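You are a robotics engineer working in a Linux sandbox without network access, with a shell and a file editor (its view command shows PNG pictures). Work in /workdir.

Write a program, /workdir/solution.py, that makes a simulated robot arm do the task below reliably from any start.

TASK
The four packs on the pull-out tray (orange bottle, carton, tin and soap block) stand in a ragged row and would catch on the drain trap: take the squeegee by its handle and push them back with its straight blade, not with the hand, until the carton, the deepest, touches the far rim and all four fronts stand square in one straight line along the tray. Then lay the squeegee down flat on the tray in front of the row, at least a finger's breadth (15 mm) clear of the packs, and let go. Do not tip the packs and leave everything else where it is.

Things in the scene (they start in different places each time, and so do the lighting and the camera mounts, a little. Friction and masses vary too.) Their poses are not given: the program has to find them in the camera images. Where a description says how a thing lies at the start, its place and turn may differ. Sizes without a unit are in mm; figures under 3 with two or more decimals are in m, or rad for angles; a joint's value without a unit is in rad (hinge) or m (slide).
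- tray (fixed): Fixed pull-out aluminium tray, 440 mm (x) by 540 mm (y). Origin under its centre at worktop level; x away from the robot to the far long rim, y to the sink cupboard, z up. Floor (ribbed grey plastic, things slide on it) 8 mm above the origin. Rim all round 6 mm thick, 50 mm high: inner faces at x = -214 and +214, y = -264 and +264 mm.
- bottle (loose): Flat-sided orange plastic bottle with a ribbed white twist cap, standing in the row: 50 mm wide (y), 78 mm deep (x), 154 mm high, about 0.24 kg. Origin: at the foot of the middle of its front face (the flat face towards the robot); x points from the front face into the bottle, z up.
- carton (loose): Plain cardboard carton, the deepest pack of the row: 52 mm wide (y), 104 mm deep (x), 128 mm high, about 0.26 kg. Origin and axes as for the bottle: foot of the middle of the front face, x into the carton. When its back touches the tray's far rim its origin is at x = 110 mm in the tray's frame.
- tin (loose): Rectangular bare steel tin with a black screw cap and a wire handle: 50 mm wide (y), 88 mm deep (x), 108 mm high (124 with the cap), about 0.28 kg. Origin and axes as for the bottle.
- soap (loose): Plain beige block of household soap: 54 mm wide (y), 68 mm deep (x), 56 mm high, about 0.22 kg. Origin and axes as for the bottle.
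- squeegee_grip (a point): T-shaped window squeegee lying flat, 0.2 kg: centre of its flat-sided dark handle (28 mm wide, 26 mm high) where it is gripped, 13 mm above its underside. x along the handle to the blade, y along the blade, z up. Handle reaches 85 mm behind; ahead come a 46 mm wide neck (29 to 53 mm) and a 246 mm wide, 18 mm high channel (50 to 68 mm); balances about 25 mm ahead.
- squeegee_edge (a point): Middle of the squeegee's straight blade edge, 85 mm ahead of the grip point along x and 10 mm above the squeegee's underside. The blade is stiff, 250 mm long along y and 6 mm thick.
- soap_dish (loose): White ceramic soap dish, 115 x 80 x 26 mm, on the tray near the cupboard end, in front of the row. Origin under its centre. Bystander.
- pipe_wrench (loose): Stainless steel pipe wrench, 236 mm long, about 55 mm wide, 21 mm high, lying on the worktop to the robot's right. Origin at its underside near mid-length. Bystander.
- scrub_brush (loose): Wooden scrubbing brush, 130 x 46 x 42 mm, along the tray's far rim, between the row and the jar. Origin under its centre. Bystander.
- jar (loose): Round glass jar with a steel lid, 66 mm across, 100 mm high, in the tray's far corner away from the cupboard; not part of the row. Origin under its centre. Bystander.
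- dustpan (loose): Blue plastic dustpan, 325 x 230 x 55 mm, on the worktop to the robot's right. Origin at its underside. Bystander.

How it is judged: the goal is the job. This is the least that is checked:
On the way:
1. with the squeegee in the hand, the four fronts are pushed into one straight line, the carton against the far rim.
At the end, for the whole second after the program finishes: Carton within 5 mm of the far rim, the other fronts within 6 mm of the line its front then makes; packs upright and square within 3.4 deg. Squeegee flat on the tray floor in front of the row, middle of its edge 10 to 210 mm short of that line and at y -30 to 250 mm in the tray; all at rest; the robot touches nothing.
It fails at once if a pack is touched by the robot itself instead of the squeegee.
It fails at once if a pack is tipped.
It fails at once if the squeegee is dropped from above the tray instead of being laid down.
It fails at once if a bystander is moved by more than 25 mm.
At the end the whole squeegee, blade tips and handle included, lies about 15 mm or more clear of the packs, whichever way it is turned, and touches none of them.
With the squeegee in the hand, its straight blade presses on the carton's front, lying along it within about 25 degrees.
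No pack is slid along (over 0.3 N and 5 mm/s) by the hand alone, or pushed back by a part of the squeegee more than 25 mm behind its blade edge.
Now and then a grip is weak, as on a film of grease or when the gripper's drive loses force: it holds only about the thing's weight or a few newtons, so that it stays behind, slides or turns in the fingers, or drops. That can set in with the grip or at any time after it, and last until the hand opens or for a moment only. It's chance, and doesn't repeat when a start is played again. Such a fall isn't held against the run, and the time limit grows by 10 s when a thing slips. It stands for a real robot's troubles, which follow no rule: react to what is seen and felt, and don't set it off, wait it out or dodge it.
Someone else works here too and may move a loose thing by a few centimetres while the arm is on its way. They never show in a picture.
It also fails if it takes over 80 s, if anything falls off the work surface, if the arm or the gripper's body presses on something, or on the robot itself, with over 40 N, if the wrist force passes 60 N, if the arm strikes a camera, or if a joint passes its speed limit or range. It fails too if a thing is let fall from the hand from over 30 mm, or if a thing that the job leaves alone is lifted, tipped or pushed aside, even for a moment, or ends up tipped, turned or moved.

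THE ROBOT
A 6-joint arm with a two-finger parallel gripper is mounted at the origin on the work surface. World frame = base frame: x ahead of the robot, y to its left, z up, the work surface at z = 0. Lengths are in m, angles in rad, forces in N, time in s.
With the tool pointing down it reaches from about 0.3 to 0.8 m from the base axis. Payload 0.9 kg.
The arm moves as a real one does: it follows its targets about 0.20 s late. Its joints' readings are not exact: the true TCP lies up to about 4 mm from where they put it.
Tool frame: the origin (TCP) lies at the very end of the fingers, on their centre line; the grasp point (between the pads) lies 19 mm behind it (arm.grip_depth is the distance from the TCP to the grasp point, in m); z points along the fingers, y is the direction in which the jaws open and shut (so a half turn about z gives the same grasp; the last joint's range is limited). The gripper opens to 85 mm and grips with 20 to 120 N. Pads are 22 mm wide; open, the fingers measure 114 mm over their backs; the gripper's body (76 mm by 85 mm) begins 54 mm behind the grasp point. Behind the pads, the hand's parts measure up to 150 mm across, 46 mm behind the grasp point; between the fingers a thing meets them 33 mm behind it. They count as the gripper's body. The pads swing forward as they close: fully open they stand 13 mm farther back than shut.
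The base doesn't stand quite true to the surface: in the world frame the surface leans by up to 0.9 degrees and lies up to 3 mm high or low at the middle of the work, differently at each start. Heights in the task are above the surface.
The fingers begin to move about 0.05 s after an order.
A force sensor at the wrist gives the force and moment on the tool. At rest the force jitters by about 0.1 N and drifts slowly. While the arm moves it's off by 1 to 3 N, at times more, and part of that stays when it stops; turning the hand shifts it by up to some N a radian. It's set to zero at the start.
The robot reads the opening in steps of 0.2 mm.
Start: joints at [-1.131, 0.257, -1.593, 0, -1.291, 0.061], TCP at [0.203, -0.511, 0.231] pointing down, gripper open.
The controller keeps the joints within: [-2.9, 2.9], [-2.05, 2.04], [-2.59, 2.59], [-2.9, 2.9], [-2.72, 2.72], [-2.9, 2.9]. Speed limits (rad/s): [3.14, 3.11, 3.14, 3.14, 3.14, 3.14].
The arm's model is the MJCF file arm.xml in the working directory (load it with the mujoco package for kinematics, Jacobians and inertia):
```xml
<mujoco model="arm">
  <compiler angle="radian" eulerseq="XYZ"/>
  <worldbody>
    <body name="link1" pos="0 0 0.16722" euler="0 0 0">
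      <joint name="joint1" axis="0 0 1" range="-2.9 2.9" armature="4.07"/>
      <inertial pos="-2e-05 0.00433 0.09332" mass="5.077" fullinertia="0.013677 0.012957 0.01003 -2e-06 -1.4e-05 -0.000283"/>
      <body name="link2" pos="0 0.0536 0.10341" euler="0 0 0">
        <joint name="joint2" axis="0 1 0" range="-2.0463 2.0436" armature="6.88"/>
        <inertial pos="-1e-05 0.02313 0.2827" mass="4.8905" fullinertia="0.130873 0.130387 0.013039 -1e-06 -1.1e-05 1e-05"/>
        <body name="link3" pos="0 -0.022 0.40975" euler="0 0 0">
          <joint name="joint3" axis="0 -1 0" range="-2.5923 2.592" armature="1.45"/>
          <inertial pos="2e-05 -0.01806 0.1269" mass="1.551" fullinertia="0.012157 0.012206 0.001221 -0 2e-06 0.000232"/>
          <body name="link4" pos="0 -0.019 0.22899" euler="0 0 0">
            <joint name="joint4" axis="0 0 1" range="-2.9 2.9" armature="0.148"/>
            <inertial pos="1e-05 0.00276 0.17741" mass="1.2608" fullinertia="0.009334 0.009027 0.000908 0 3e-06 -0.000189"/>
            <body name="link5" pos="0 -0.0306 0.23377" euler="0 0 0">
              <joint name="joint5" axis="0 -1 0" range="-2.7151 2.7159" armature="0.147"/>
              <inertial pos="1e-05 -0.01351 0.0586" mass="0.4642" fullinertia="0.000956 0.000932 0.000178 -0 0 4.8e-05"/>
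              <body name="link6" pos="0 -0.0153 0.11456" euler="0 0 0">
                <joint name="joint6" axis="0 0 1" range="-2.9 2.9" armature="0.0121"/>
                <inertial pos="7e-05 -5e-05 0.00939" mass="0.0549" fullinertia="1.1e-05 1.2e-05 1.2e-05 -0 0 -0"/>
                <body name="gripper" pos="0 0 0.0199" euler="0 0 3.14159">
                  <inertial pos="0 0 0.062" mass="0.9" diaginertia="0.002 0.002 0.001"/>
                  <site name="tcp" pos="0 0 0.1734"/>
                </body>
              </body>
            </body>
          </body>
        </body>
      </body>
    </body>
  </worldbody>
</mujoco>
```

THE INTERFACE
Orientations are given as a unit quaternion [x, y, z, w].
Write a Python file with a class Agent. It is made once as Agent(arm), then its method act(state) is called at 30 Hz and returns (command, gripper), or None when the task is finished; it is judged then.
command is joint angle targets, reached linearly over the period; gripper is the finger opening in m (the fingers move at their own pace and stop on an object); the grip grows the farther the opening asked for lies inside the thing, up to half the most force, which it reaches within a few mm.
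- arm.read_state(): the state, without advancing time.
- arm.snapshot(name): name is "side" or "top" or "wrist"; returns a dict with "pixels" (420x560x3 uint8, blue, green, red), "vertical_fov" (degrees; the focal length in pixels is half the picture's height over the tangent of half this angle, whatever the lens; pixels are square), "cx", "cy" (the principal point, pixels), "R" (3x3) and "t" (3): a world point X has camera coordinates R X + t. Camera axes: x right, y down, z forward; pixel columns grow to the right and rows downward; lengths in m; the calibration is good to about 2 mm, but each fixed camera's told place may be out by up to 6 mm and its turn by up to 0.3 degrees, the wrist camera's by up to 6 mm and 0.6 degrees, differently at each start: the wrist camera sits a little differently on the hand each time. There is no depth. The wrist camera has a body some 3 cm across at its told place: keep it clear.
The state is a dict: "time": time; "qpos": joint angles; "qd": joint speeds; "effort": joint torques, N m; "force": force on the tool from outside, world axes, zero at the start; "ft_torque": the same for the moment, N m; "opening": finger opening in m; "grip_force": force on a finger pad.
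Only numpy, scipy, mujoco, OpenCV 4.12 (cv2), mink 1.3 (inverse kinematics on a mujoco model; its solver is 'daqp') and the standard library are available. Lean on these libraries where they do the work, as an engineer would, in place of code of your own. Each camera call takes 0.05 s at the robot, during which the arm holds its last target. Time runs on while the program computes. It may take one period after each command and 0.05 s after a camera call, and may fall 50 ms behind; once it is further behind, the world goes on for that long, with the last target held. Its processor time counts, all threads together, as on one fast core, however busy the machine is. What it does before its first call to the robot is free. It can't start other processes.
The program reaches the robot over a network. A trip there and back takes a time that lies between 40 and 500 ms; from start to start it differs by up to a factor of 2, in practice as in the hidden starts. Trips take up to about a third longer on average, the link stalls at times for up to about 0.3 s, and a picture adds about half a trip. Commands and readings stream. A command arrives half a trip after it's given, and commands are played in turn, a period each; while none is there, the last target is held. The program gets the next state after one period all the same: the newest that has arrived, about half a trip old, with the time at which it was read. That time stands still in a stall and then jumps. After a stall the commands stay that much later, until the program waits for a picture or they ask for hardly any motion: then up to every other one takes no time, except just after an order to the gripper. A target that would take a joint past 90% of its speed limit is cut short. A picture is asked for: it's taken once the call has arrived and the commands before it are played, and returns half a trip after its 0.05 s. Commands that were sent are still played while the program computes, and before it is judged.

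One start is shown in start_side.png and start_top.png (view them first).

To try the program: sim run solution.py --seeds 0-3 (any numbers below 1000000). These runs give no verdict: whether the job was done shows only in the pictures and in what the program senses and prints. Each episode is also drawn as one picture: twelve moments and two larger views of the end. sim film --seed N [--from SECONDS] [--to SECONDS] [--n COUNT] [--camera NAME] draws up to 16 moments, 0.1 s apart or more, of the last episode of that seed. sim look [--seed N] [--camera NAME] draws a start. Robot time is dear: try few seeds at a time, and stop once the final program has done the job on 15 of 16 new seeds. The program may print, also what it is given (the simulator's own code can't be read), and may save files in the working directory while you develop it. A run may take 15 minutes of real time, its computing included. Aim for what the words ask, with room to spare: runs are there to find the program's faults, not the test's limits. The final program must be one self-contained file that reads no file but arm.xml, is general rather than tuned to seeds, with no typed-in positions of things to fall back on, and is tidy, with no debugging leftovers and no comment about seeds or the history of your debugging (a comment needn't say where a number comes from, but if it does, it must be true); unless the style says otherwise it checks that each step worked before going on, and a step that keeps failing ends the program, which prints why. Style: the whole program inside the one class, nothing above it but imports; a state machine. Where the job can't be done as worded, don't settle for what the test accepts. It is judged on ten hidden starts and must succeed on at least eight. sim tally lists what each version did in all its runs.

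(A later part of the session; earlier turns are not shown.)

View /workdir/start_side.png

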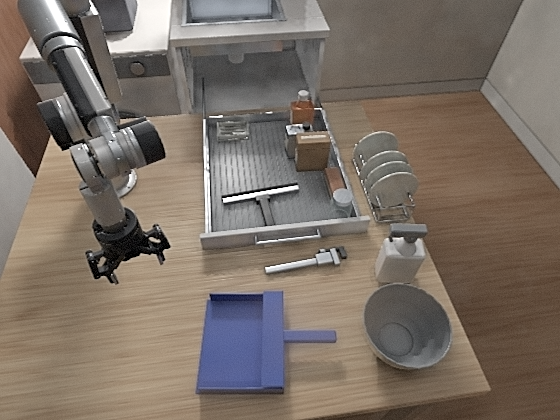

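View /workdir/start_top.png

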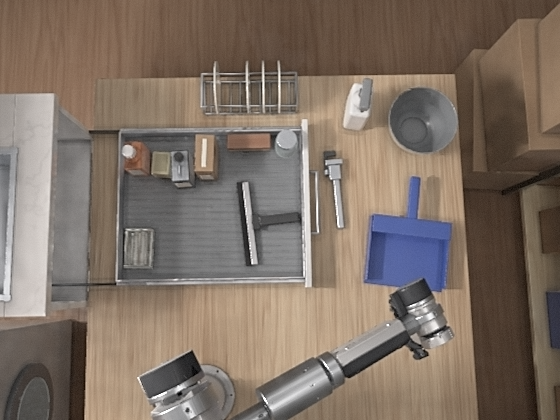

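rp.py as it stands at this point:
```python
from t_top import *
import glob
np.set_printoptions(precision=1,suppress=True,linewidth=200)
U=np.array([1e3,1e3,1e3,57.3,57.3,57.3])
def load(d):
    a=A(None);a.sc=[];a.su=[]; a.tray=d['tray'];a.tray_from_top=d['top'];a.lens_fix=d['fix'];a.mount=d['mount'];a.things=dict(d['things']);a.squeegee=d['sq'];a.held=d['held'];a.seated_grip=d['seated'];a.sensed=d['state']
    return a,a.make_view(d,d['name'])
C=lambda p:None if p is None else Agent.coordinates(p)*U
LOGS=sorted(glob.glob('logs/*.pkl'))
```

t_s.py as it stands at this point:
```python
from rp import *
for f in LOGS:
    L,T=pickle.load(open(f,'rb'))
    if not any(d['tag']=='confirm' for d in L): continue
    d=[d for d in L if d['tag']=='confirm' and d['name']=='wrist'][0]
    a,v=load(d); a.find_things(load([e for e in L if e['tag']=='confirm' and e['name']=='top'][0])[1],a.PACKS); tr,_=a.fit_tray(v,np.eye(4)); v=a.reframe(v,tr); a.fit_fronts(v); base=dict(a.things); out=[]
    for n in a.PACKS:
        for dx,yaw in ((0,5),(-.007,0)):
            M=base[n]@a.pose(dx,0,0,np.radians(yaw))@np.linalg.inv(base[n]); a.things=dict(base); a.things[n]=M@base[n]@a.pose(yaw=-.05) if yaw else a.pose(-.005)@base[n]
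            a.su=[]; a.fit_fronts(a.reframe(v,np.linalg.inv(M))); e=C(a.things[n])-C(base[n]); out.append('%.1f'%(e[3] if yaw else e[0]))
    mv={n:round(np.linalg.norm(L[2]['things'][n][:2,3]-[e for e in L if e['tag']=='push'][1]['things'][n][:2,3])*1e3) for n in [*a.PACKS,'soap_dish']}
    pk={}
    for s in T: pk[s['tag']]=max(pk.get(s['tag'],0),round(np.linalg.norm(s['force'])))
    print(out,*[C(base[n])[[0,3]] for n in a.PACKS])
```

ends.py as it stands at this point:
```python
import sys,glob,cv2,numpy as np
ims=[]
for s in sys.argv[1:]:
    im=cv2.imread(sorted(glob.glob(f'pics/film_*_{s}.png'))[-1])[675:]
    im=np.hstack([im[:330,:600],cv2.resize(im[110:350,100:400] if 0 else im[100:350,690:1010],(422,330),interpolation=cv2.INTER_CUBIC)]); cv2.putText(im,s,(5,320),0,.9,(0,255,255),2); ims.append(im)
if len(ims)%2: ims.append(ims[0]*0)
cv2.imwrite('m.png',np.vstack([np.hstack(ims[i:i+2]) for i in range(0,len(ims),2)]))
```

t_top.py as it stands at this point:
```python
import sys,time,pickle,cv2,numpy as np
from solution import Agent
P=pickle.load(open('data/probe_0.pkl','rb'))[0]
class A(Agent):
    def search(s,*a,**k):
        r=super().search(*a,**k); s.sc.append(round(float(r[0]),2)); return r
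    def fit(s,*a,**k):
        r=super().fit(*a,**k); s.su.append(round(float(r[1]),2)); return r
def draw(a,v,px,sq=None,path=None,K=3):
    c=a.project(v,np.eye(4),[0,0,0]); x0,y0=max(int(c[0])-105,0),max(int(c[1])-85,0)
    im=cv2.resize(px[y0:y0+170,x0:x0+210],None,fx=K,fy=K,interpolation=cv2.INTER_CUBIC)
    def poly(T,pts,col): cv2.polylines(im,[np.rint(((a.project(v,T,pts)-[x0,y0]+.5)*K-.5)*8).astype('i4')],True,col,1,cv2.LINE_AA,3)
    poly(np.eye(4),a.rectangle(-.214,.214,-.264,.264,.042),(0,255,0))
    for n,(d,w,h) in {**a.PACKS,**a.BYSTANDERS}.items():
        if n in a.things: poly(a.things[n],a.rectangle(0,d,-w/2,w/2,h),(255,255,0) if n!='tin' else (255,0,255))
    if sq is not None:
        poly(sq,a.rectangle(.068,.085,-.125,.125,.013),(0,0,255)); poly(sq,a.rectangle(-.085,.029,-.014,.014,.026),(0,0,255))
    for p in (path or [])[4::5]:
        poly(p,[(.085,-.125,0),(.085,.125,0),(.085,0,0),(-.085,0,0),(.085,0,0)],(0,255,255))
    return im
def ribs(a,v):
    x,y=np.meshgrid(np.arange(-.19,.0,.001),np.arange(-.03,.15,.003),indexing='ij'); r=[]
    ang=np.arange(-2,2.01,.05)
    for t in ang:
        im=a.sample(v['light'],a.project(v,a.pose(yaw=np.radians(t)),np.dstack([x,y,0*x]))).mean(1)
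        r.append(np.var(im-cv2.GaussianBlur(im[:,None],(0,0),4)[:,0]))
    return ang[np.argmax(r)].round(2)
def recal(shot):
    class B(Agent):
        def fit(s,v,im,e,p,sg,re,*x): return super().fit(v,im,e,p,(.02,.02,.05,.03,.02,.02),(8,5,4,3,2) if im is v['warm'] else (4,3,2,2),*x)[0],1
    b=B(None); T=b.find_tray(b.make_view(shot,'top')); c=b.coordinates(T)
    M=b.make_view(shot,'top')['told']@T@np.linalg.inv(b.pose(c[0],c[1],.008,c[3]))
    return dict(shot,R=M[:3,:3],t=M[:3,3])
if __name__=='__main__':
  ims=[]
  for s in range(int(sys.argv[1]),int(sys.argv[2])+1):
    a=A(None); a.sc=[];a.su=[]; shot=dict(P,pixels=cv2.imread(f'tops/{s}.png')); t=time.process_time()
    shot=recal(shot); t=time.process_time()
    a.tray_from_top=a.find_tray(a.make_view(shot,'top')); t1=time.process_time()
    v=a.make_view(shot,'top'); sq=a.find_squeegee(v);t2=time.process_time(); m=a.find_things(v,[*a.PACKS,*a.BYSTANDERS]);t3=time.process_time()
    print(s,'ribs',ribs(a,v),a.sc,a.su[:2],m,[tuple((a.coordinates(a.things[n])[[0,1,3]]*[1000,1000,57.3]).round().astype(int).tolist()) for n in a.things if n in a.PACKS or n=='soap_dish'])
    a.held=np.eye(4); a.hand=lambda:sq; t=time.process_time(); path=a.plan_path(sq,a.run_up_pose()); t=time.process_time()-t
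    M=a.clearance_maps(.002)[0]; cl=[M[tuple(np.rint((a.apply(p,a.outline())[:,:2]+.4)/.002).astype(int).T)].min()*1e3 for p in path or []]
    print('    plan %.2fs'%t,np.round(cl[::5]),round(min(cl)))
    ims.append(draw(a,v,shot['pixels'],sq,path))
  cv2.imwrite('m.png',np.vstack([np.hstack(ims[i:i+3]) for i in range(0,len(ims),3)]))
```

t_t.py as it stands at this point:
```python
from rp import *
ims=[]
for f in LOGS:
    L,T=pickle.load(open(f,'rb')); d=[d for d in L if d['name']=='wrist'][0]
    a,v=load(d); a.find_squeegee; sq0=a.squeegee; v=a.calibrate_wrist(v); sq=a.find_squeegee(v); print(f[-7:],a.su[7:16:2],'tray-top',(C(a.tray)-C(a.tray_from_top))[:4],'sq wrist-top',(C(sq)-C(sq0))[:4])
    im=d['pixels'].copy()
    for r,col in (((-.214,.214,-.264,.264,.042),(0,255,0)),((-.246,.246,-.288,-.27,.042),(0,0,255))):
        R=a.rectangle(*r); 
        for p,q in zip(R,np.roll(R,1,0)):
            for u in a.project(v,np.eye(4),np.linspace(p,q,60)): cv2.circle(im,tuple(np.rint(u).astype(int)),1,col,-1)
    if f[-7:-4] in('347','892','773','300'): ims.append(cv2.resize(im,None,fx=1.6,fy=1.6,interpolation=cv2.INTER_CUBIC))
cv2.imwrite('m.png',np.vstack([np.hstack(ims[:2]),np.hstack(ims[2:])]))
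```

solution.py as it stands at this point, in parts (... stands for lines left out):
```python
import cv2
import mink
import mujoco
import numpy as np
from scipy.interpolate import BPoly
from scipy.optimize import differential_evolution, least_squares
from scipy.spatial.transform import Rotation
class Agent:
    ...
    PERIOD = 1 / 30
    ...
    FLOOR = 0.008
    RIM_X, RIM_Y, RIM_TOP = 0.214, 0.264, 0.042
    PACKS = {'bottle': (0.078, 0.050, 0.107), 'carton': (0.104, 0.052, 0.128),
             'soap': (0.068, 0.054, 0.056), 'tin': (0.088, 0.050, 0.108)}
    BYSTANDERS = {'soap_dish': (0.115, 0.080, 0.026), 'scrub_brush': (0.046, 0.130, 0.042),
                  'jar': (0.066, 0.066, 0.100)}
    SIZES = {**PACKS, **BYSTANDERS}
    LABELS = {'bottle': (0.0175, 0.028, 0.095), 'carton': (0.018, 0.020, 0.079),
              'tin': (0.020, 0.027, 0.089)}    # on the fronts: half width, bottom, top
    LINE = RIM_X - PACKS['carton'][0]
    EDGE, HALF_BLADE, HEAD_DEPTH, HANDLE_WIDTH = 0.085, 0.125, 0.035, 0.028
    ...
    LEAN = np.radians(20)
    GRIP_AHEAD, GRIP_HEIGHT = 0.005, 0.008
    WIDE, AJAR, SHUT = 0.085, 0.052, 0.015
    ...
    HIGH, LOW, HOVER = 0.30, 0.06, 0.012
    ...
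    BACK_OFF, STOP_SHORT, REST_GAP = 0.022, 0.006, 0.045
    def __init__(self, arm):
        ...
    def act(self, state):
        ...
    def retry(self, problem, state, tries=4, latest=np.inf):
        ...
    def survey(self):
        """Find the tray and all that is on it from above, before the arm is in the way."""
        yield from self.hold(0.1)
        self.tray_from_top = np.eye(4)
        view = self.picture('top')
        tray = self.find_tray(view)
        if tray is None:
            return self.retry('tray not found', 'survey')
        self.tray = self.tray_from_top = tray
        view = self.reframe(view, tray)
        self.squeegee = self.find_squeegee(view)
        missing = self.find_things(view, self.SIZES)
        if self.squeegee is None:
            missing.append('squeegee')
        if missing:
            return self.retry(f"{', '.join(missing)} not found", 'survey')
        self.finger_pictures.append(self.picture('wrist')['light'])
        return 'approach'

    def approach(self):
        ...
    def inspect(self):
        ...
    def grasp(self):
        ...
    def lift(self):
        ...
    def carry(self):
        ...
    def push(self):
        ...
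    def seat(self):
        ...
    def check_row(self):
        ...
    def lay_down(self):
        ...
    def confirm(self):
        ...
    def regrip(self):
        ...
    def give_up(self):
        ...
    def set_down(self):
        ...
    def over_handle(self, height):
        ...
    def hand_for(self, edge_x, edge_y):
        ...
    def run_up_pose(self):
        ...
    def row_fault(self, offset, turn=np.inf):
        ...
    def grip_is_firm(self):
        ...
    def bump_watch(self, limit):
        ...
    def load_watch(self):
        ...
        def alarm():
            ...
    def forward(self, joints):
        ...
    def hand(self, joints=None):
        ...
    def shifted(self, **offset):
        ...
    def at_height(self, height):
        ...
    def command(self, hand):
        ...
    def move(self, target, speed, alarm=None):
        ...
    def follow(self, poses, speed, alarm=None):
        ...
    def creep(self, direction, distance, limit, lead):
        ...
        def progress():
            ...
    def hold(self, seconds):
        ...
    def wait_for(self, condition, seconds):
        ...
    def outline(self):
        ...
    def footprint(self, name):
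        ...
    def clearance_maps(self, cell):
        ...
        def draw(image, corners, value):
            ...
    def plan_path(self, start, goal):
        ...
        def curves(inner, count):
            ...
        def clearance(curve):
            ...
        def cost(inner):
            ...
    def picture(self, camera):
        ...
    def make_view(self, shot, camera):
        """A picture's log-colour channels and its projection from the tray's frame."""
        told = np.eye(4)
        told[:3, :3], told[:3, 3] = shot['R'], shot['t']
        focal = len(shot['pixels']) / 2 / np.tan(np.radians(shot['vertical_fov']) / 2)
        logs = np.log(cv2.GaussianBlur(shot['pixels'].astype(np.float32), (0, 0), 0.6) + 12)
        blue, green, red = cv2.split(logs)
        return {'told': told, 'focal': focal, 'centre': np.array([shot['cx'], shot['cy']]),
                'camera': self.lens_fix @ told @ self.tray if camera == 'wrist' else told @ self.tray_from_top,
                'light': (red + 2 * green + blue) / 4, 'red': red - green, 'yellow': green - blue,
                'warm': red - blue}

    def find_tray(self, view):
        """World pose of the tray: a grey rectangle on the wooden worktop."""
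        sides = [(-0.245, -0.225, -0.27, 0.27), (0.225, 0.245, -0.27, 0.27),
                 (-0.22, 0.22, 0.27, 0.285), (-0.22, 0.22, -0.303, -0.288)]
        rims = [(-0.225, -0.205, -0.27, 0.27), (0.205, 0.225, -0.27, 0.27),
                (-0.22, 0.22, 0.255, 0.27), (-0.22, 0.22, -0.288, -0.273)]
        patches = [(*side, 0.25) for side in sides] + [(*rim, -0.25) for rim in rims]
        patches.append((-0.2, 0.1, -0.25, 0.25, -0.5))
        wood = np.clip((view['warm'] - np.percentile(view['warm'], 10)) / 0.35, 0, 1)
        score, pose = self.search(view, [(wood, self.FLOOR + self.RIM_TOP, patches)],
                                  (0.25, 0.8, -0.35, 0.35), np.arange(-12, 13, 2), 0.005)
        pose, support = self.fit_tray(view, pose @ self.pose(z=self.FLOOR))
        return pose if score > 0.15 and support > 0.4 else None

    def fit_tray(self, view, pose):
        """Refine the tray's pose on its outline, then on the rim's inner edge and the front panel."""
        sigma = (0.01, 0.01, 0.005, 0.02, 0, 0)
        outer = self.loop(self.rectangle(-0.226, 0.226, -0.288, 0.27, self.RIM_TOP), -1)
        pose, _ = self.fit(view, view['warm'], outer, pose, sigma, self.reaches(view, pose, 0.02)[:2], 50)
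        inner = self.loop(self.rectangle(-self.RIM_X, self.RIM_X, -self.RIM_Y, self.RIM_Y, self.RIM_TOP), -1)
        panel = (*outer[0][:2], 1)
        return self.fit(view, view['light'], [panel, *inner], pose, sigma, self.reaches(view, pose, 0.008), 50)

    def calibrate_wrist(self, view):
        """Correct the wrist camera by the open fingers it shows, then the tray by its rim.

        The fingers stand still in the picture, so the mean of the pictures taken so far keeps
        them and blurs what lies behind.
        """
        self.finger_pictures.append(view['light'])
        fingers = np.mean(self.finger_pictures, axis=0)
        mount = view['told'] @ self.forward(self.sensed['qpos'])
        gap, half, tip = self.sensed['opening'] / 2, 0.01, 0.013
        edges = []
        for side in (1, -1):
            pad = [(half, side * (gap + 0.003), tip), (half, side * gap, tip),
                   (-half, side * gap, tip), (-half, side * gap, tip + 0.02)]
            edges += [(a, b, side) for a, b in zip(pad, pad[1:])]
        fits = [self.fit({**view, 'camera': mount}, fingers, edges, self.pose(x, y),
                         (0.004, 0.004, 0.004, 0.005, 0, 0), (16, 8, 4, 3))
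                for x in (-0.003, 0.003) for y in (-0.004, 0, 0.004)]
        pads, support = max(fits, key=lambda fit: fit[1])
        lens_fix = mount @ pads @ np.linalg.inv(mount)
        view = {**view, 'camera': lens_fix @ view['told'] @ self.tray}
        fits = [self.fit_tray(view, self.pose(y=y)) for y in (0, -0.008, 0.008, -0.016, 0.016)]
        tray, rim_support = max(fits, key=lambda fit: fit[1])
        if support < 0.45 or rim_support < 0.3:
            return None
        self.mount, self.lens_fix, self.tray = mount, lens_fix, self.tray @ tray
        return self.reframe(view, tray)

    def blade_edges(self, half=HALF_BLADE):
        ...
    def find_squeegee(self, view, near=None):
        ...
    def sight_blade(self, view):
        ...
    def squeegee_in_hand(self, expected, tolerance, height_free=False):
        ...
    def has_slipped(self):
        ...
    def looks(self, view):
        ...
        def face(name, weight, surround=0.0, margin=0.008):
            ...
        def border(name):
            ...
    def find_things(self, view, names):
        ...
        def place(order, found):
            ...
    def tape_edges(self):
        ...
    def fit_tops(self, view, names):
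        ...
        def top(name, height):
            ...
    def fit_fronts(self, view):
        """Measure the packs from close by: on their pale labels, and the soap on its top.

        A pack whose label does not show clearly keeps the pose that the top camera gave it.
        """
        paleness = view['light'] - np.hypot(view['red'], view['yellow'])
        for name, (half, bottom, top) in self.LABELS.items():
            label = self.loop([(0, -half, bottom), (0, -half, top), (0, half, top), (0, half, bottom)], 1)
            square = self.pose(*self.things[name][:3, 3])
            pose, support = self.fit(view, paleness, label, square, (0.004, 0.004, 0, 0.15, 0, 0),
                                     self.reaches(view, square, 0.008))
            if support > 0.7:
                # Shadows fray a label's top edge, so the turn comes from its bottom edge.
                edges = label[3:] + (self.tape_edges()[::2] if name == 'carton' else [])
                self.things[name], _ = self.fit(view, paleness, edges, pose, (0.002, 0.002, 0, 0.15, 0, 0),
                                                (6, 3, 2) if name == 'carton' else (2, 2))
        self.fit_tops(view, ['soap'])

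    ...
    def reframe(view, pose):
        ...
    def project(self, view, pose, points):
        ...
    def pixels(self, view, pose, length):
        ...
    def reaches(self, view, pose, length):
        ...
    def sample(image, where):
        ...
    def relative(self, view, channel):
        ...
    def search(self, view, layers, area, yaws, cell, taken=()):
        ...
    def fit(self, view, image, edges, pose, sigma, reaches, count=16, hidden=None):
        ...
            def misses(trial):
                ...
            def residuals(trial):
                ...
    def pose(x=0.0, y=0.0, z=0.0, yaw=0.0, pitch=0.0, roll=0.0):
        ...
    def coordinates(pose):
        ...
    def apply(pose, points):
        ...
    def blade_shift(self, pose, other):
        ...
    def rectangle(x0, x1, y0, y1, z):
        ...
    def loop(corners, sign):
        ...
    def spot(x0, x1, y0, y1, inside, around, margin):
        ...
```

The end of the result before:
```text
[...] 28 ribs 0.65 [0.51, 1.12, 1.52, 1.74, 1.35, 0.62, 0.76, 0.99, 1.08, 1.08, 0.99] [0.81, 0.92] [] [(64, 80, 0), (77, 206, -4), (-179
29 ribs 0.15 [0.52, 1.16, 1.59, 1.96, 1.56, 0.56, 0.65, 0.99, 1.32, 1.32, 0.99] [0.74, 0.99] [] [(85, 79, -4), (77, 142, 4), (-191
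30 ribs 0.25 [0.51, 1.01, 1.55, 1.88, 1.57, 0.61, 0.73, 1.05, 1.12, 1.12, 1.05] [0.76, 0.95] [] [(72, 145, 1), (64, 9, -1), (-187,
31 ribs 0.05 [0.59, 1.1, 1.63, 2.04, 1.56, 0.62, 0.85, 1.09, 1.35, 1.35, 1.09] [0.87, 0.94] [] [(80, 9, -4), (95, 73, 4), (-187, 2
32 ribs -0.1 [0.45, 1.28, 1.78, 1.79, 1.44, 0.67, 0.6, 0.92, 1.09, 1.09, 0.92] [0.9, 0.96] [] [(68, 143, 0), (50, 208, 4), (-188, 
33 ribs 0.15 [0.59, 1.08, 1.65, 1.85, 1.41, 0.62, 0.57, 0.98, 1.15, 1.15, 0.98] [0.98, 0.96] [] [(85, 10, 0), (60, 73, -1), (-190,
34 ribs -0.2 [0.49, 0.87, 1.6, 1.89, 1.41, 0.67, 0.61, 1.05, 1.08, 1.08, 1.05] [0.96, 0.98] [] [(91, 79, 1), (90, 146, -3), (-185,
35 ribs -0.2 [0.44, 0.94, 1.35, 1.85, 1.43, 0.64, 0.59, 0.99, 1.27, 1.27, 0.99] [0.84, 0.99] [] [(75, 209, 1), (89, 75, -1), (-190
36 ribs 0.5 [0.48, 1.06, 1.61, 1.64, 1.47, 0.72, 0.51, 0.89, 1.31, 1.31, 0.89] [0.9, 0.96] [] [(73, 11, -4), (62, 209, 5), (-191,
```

```bash
cd /workdir; python3 - <<'E'
s=open('solution.py').read()
def R(a,b):
    global s
    assert a in s,a
    s=s.replace(a,b)
def between(a,b,new):
    global s
    i=s.index(a); j=s.index(b,i); s=s[:i]+new+s[j:]
between("    def find_tray(self","    def fit_tray(self",'''    def find_tray(self, view, area, yaws, floor, cell):
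        """Pose of the tray in the view's frame, or None: grey on wood, with a pale front panel."""
        outside = [(-0.245, -0.225, -0.27, 0.27), (0.225, 0.245, -0.27, 0.27),
                   (-0.22, 0.22, 0.27, 0.285), (-0.22, 0.22, -0.305, -0.29)]
        rims = [(-0.225, -0.205, -0.27, 0.27), (0.205, 0.225, -0.27, 0.27),
                (-0.22, 0.22, 0.255, 0.27), (-0.22, 0.22, -0.29, -0.275)]
        body = [(*band, 0.25) for band in outside] + [(*band, -0.25) for band in rims]
        body.append((-0.2, 0.1, -0.25, 0.25, -0.5))
        panel = [(-0.24, 0.24, -0.29, -0.27, 1.0), (-0.2, 0.2, -0.26, -0.245, -0.5), (*outside[3], -0.5)]
        wood = np.clip((view['warm'] - np.percentile(view['warm'], 10)) / 0.35, 0, 1)
        pale = np.clip(view['pale'] - np.median(view['pale']), 0, 0.6)
        height = floor + self.RIM_TOP
        score, pose = self.search(view, [(wood, height, body), (pale, height, panel)], area, yaws, cell)
        pose, support = self.fit_tray(view, pose @ self.pose(z=floor))
        return pose if score > 0.1 and support > 0.3 else None

''')
R("tray = self.find_tray(view)","tray = self.find_tray(view, (0.25, 0.8, -0.35, 0.35), np.arange(-12, 13, 2), self.FLOOR, 0.005)")
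R("""        fits = [self.fit_tray(view, self.pose(y=y)) for y in (0, -0.008, 0.008, -0.016, 0.016)]
        tray, rim_support = max(fits, key=lambda fit: fit[1])
        if support < 0.45 or rim_support < 0.3:
""","""        tray = self.find_tray(view, (-0.025, 0.025, -0.025, 0.025), [0], 0.0, 0.002)
        if support < 0.45 or tray is None:
""")
R("""        return {'told': told,""","""        light = (red + 2 * green + blue) / 4
        return {'told': told,""")
R("""'light': (red + 2 * green + blue) / 4, 'red': red - green, 'yellow': green - blue,
                'warm': red - blue}""","""'light': light, 'red': red - green, 'yellow': green - blue, 'warm': red - blue,
                'pale': light - np.hypot(red - green, green - blue)}""")
R("        paleness = view['light'] - np.hypot(view['red'], view['yellow'])\n","")
s=s.replace("self.fit(view, paleness,","self.fit(view, view['pale'],")
R("self.reaches(view, pose, 0.02)[:2], 50)","self.reaches(view, pose, 0.012)[:2], 50)")
open('solution.py','w').write(s)
s=open('t_top.py').read()
s=s.replace("class A(Agent):","ARGS=((0.25, 0.8, -0.35, 0.35), np.arange(-12, 13, 2), .008, 0.005)\nclass A(Agent):").replace("find_tray(b.make_view(shot,'top'))","find_tray(b.make_view(shot,'top'),*ARGS)").replace("find_tray(a.make_view(shot,'top'))","find_tray(a.make_view(shot,'top'),*ARGS)")
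open('t_top.py','w').write(s)
E
export OMP_NUM_THREADS=1; python3 - <<'E'
from rp import *
rng=np.random.default_rng(0)
for f in LOGS:
    L,T=pickle.load(open(f,'rb')); d=[d for d in L if d['name']=='wrist'][0]
    a=A(None);a.sc=[];a.su=[]; t1=a.find_tray(a.make_view(L[0],'top'),*ARGS); print(f[-7:],(C(t1)-C(d['top']))[:4],a.sc,end=' ')
    a,v=load(d); sq0=a.squeegee; v=a.calibrate_wrist(v); sq=a.find_squeegee(v); T0=a.tray; print(a.sc[0],a.su[7],'sq wrist-top',(C(sq)-C(sq0))[:4],end=' ')
    e=[]
    for k in range(6):
        a,v=load(d); a.tray=T0@a.pose(*rng.uniform(-.018,.018,2),rng.uniform(-.004,.004),rng.uniform(-.008,.008)); a.calibrate_wrist(a.make_view(d,'wrist')); e.append(np.abs(C(a.tray)-C(T0))[:4])
    print('perturbed',np.max(e,0))
E
python3 t_top.py 1 36 | grep ribs | cut -c1-22 | tr '\n' ' '; python3 t_s.py | cut -c60-
```

```text
518.pkl [-0.  -0.   0.1  0. ] [0.95] 0.26 0.64 sq wrist-top [ 0.2 -0.3 -0.7 -0.1] perturbed [0.  0.  0.1 0. ]
944.pkl [ 0.  -0.1  0.1 -0. ] [0.88] 0.44 0.62 sq wrist-top [ 0.5  4.  -0.6 -0.2] perturbed [0. 0. 0. 0.]
773.pkl [ 0.   0.2 -0.5  0. ] [1.11] 0.27 0.62 sq wrist-top [ 0.8 -0.2  0.4 -0.1] perturbed [0. 0. 0. 0.]
245.pkl [-0.   0.1 -0.3  0. ] [0.98] 0.36 0.72 sq wrist-top [-0.1  0.   0.4 -0.2] perturbed [0.  0.2 0.1 0. ]
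600.pkl [ 0.   0.1 -0.3  0. ] [0.91] 0.54 0.64 sq wrist-top [ 0.2  2.8  0.  -0.1] perturbed [0. 0. 0. 0.]
251.pkl [-0.   0.  -0.1  0. ] [0.99] 0.41 0.61 sq wrist-top [ 0.4  3.1 -1.1  0.2] perturbed [0. 0. 0. 0.]
262.pkl [-0.  -0.1  0.1  0. ] [0.79] 0.37 0.63 sq wrist-top [ 1.   4.2  0.1 -0.1] perturbed [0. 0. 0. 0.]
256.pkl [ 0.   0.1 -0.6  0. ] [0.96] 0.51 0.61 sq wrist-top [0.  2.9 0.7 0.1] perturbed [0. 0. 0. 0.]
300.pkl [ 0.1  0.2 -0.5 -0. ] [0.98] 0.52 0.63 sq wrist-top [ 1.5  3.6  0.1 -0.1] perturbed [0.  0.1 0.  0. ]
892.pkl [-0.   0.1 -0.3 -0. ] [0.91] 0.52 0.57 sq wrist-top [ 0.2  2.7 -0.2 -0.3] perturbed [0. 0. 0. 0.]
917.pkl [ 0.   0.  -0.1 -0. ] [0.91] 0.53 0.62 sq wrist-top [-1.1  4.1 -0.9 -0.3] perturbed [0. 0. 0. 0.]
347.pkl [ 0.1  0.2 -0.6 -0. ] [1.0] 0.51 0.66 sq wrist-top [-0.1  1.9 -0.7  0.4] perturbed [0. 0. 0. 0.]
045.pkl [ 0.1  0.3 -0.8 -0. ] [1.01] 0.37 0.71 sq wrist-top [ 0.3  0.7 -2.6  0.5] perturbed [0. 0. 0. 0.]
1 ribs 0.05 [0.98, 1.0 2 ribs -0.15 [1.14, 1. 3 ribs -0.05 [0.99, 1. 4 ribs -0.2 [1.08, 1.2 5 ribs -0.25 [0.96, 0. 6 ribs 0.85 [0.88, 0.9 7 ribs -0.25 [1.07, 1. 8 ribs -0.2 [0.98, 1.2 9 ribs 0.25 [0.87, 0.9 10 ribs 0.2 [0.97, 0.9 11 ribs -0.2 [1.03, 1. 12 ribs 0.05 [0.97, 1. 13 ribs -0.5 [0.88, 0. 14 ribs -0.2 [0.89, 0. 15 ribs 0.1 [0.9, 0.94 16 ribs 0.0 [0.98, 1.1 17 ribs -0.35 [0.97, 0 18 ribs 0.35 [0.87, 1. 19 ribs 0.0 [0.89, 0.9 20 ribs -0.35 [0.94, 1 21 ribs 0.0 [0.73, 0.8 22 ribs 0.0 [0.93, 0.9 23 ribs -0.25 [0.92, 1 24 ribs 0.0 [0.94, 1.1 25 ribs 0.15 [0.83, 0. 26 ribs -0.05 [0.92, 1 27 ribs -0.1 [1.0, 1.0 28 ribs 0.65 [0.9, 1.1 29 ribs 0.15 [1.02, 1. 30 ribs 0.25 [0.92, 1. 31 ribs 0.0 [1.06, 1.1 32 ribs -0.1 [0.86, 1. 33 ribs 0.05 [0.96, 1. 34 ribs -0.2 [0.87, 0. 35 ribs -0.15 [0.88, 0 36 ribs 0.5 [0.88, 1.0 ] [109.8   0. ] [109.5   0.3] [110.8   0.2] [109.5   0. ]
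] [110.2   0.7] [110.4   0.3] [110.2  -0.3] [109.9   0.1]
] [110.4  -0.1] [110.5  -0.1] [110.5   0.7] [110.   -0.4]
] [109.5  -0.4] [109.4  -0.2] [110.3  -0.1] [109.    0.1]
] [109.5   0.2] [109.9   0.1] [110.5   0.5] [110.3   0.4]
] [109.3  -0.2] [110.   -0.1] [110.8  -0.3] [110.3  -0.4]
] [111.1   0.5] [110.5  -0. ] [111.8   1. ] [112.6   0.2]
] [111.5  -0.4] [110.1  -0.2] [110.8  -0.2] [110.8  -0.2]
] [110.4   0.1] [111.1   0.1] [111.6  -0.5] [111.5  -0. ]
] [109.1   0.3] [109.3   0.3] [109.4   0.2] [108.3  -0.2]
```

```bash
cd /workdir; export OMP_NUM_THREADS=1; python3 - <<'E'
from rp import *
bad=n=0; lo=1
for f in LOGS:
    L,T=pickle.load(open(f,'rb'))
    for d in L:
        if d['tag']=='grasp' and d['state']['grip_force']>35:
            for dx,dz in ((0,0),(.004,0),(-.004,0),(0,.003),(0,-.003),(.004,.003),(-.004,-.003),(.004,-.003),(-.004,.003)):
                a,v=load(d); a.picture=lambda n:v; r=a.squeegee_in_hand(a.held@a.pose(dx,0,dz),.012,True); n+=1; bad+=r is None; lo=min(lo,a.su[-1])
print(bad,n,lo)
E
md5sum solution.py; sim run solution.py --seeds 109 | grep -v drawn; sim run solution.py --seeds 300-303 | grep -v drawn; python3 ends.py 109 300 301 302 303
```

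View /workdir/m.png

```text
0 153 0.83
7d5c757cc69f78faac81db12841ea6e9  solution.py
seed 109: ran (36.58 s, 1.48 s of it while the program computed)
  peaks (forces smoothed over 0.04 s; joint_speed as a share of its limit): {'wrist_N': 14.39, 'joint_speed': 0.52}
  printed:
    done: row in line, squeegee 43 mm clear of it
1 run
seed 300: ran (38.03 s, 2.39 s of it while the program computed)
  peaks (forces smoothed over 0.04 s; joint_speed as a share of its limit): {'wrist_N': 23.93, 'joint_speed': 0.57}
  printed:
    done: row in line, squeegee 43 mm clear of it
seed 301: ran (35.32 s, 2.27 s of it while the program computed)
  peaks (forces smoothed over 0.04 s; joint_speed as a share of its limit): {'wrist_N': 21.14, 'joint_speed': 0.57}
  printed:
    done: row in line, squeegee 42 mm clear of it
seed 302: ran (33.36 s, 2.11 s of it while the program computed)
  peaks (forces smoothed over 0.04 s; joint_speed as a share of its limit): {'wrist_N': 12.38, 'joint_speed': 0.47}
  printed:
    done: row in line, squeegee 44 mm clear of it
seed 303: ran (33.85 s, 2.08 s of it while the program computed)
  peaks (forces smoothed over 0.04 s; joint_speed as a share of its limit): {'wrist_N': 16.54, 'joint_speed': 0.63}
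  printed:
    done: row in line, squeegee 42 mm clear of it
4 run
```

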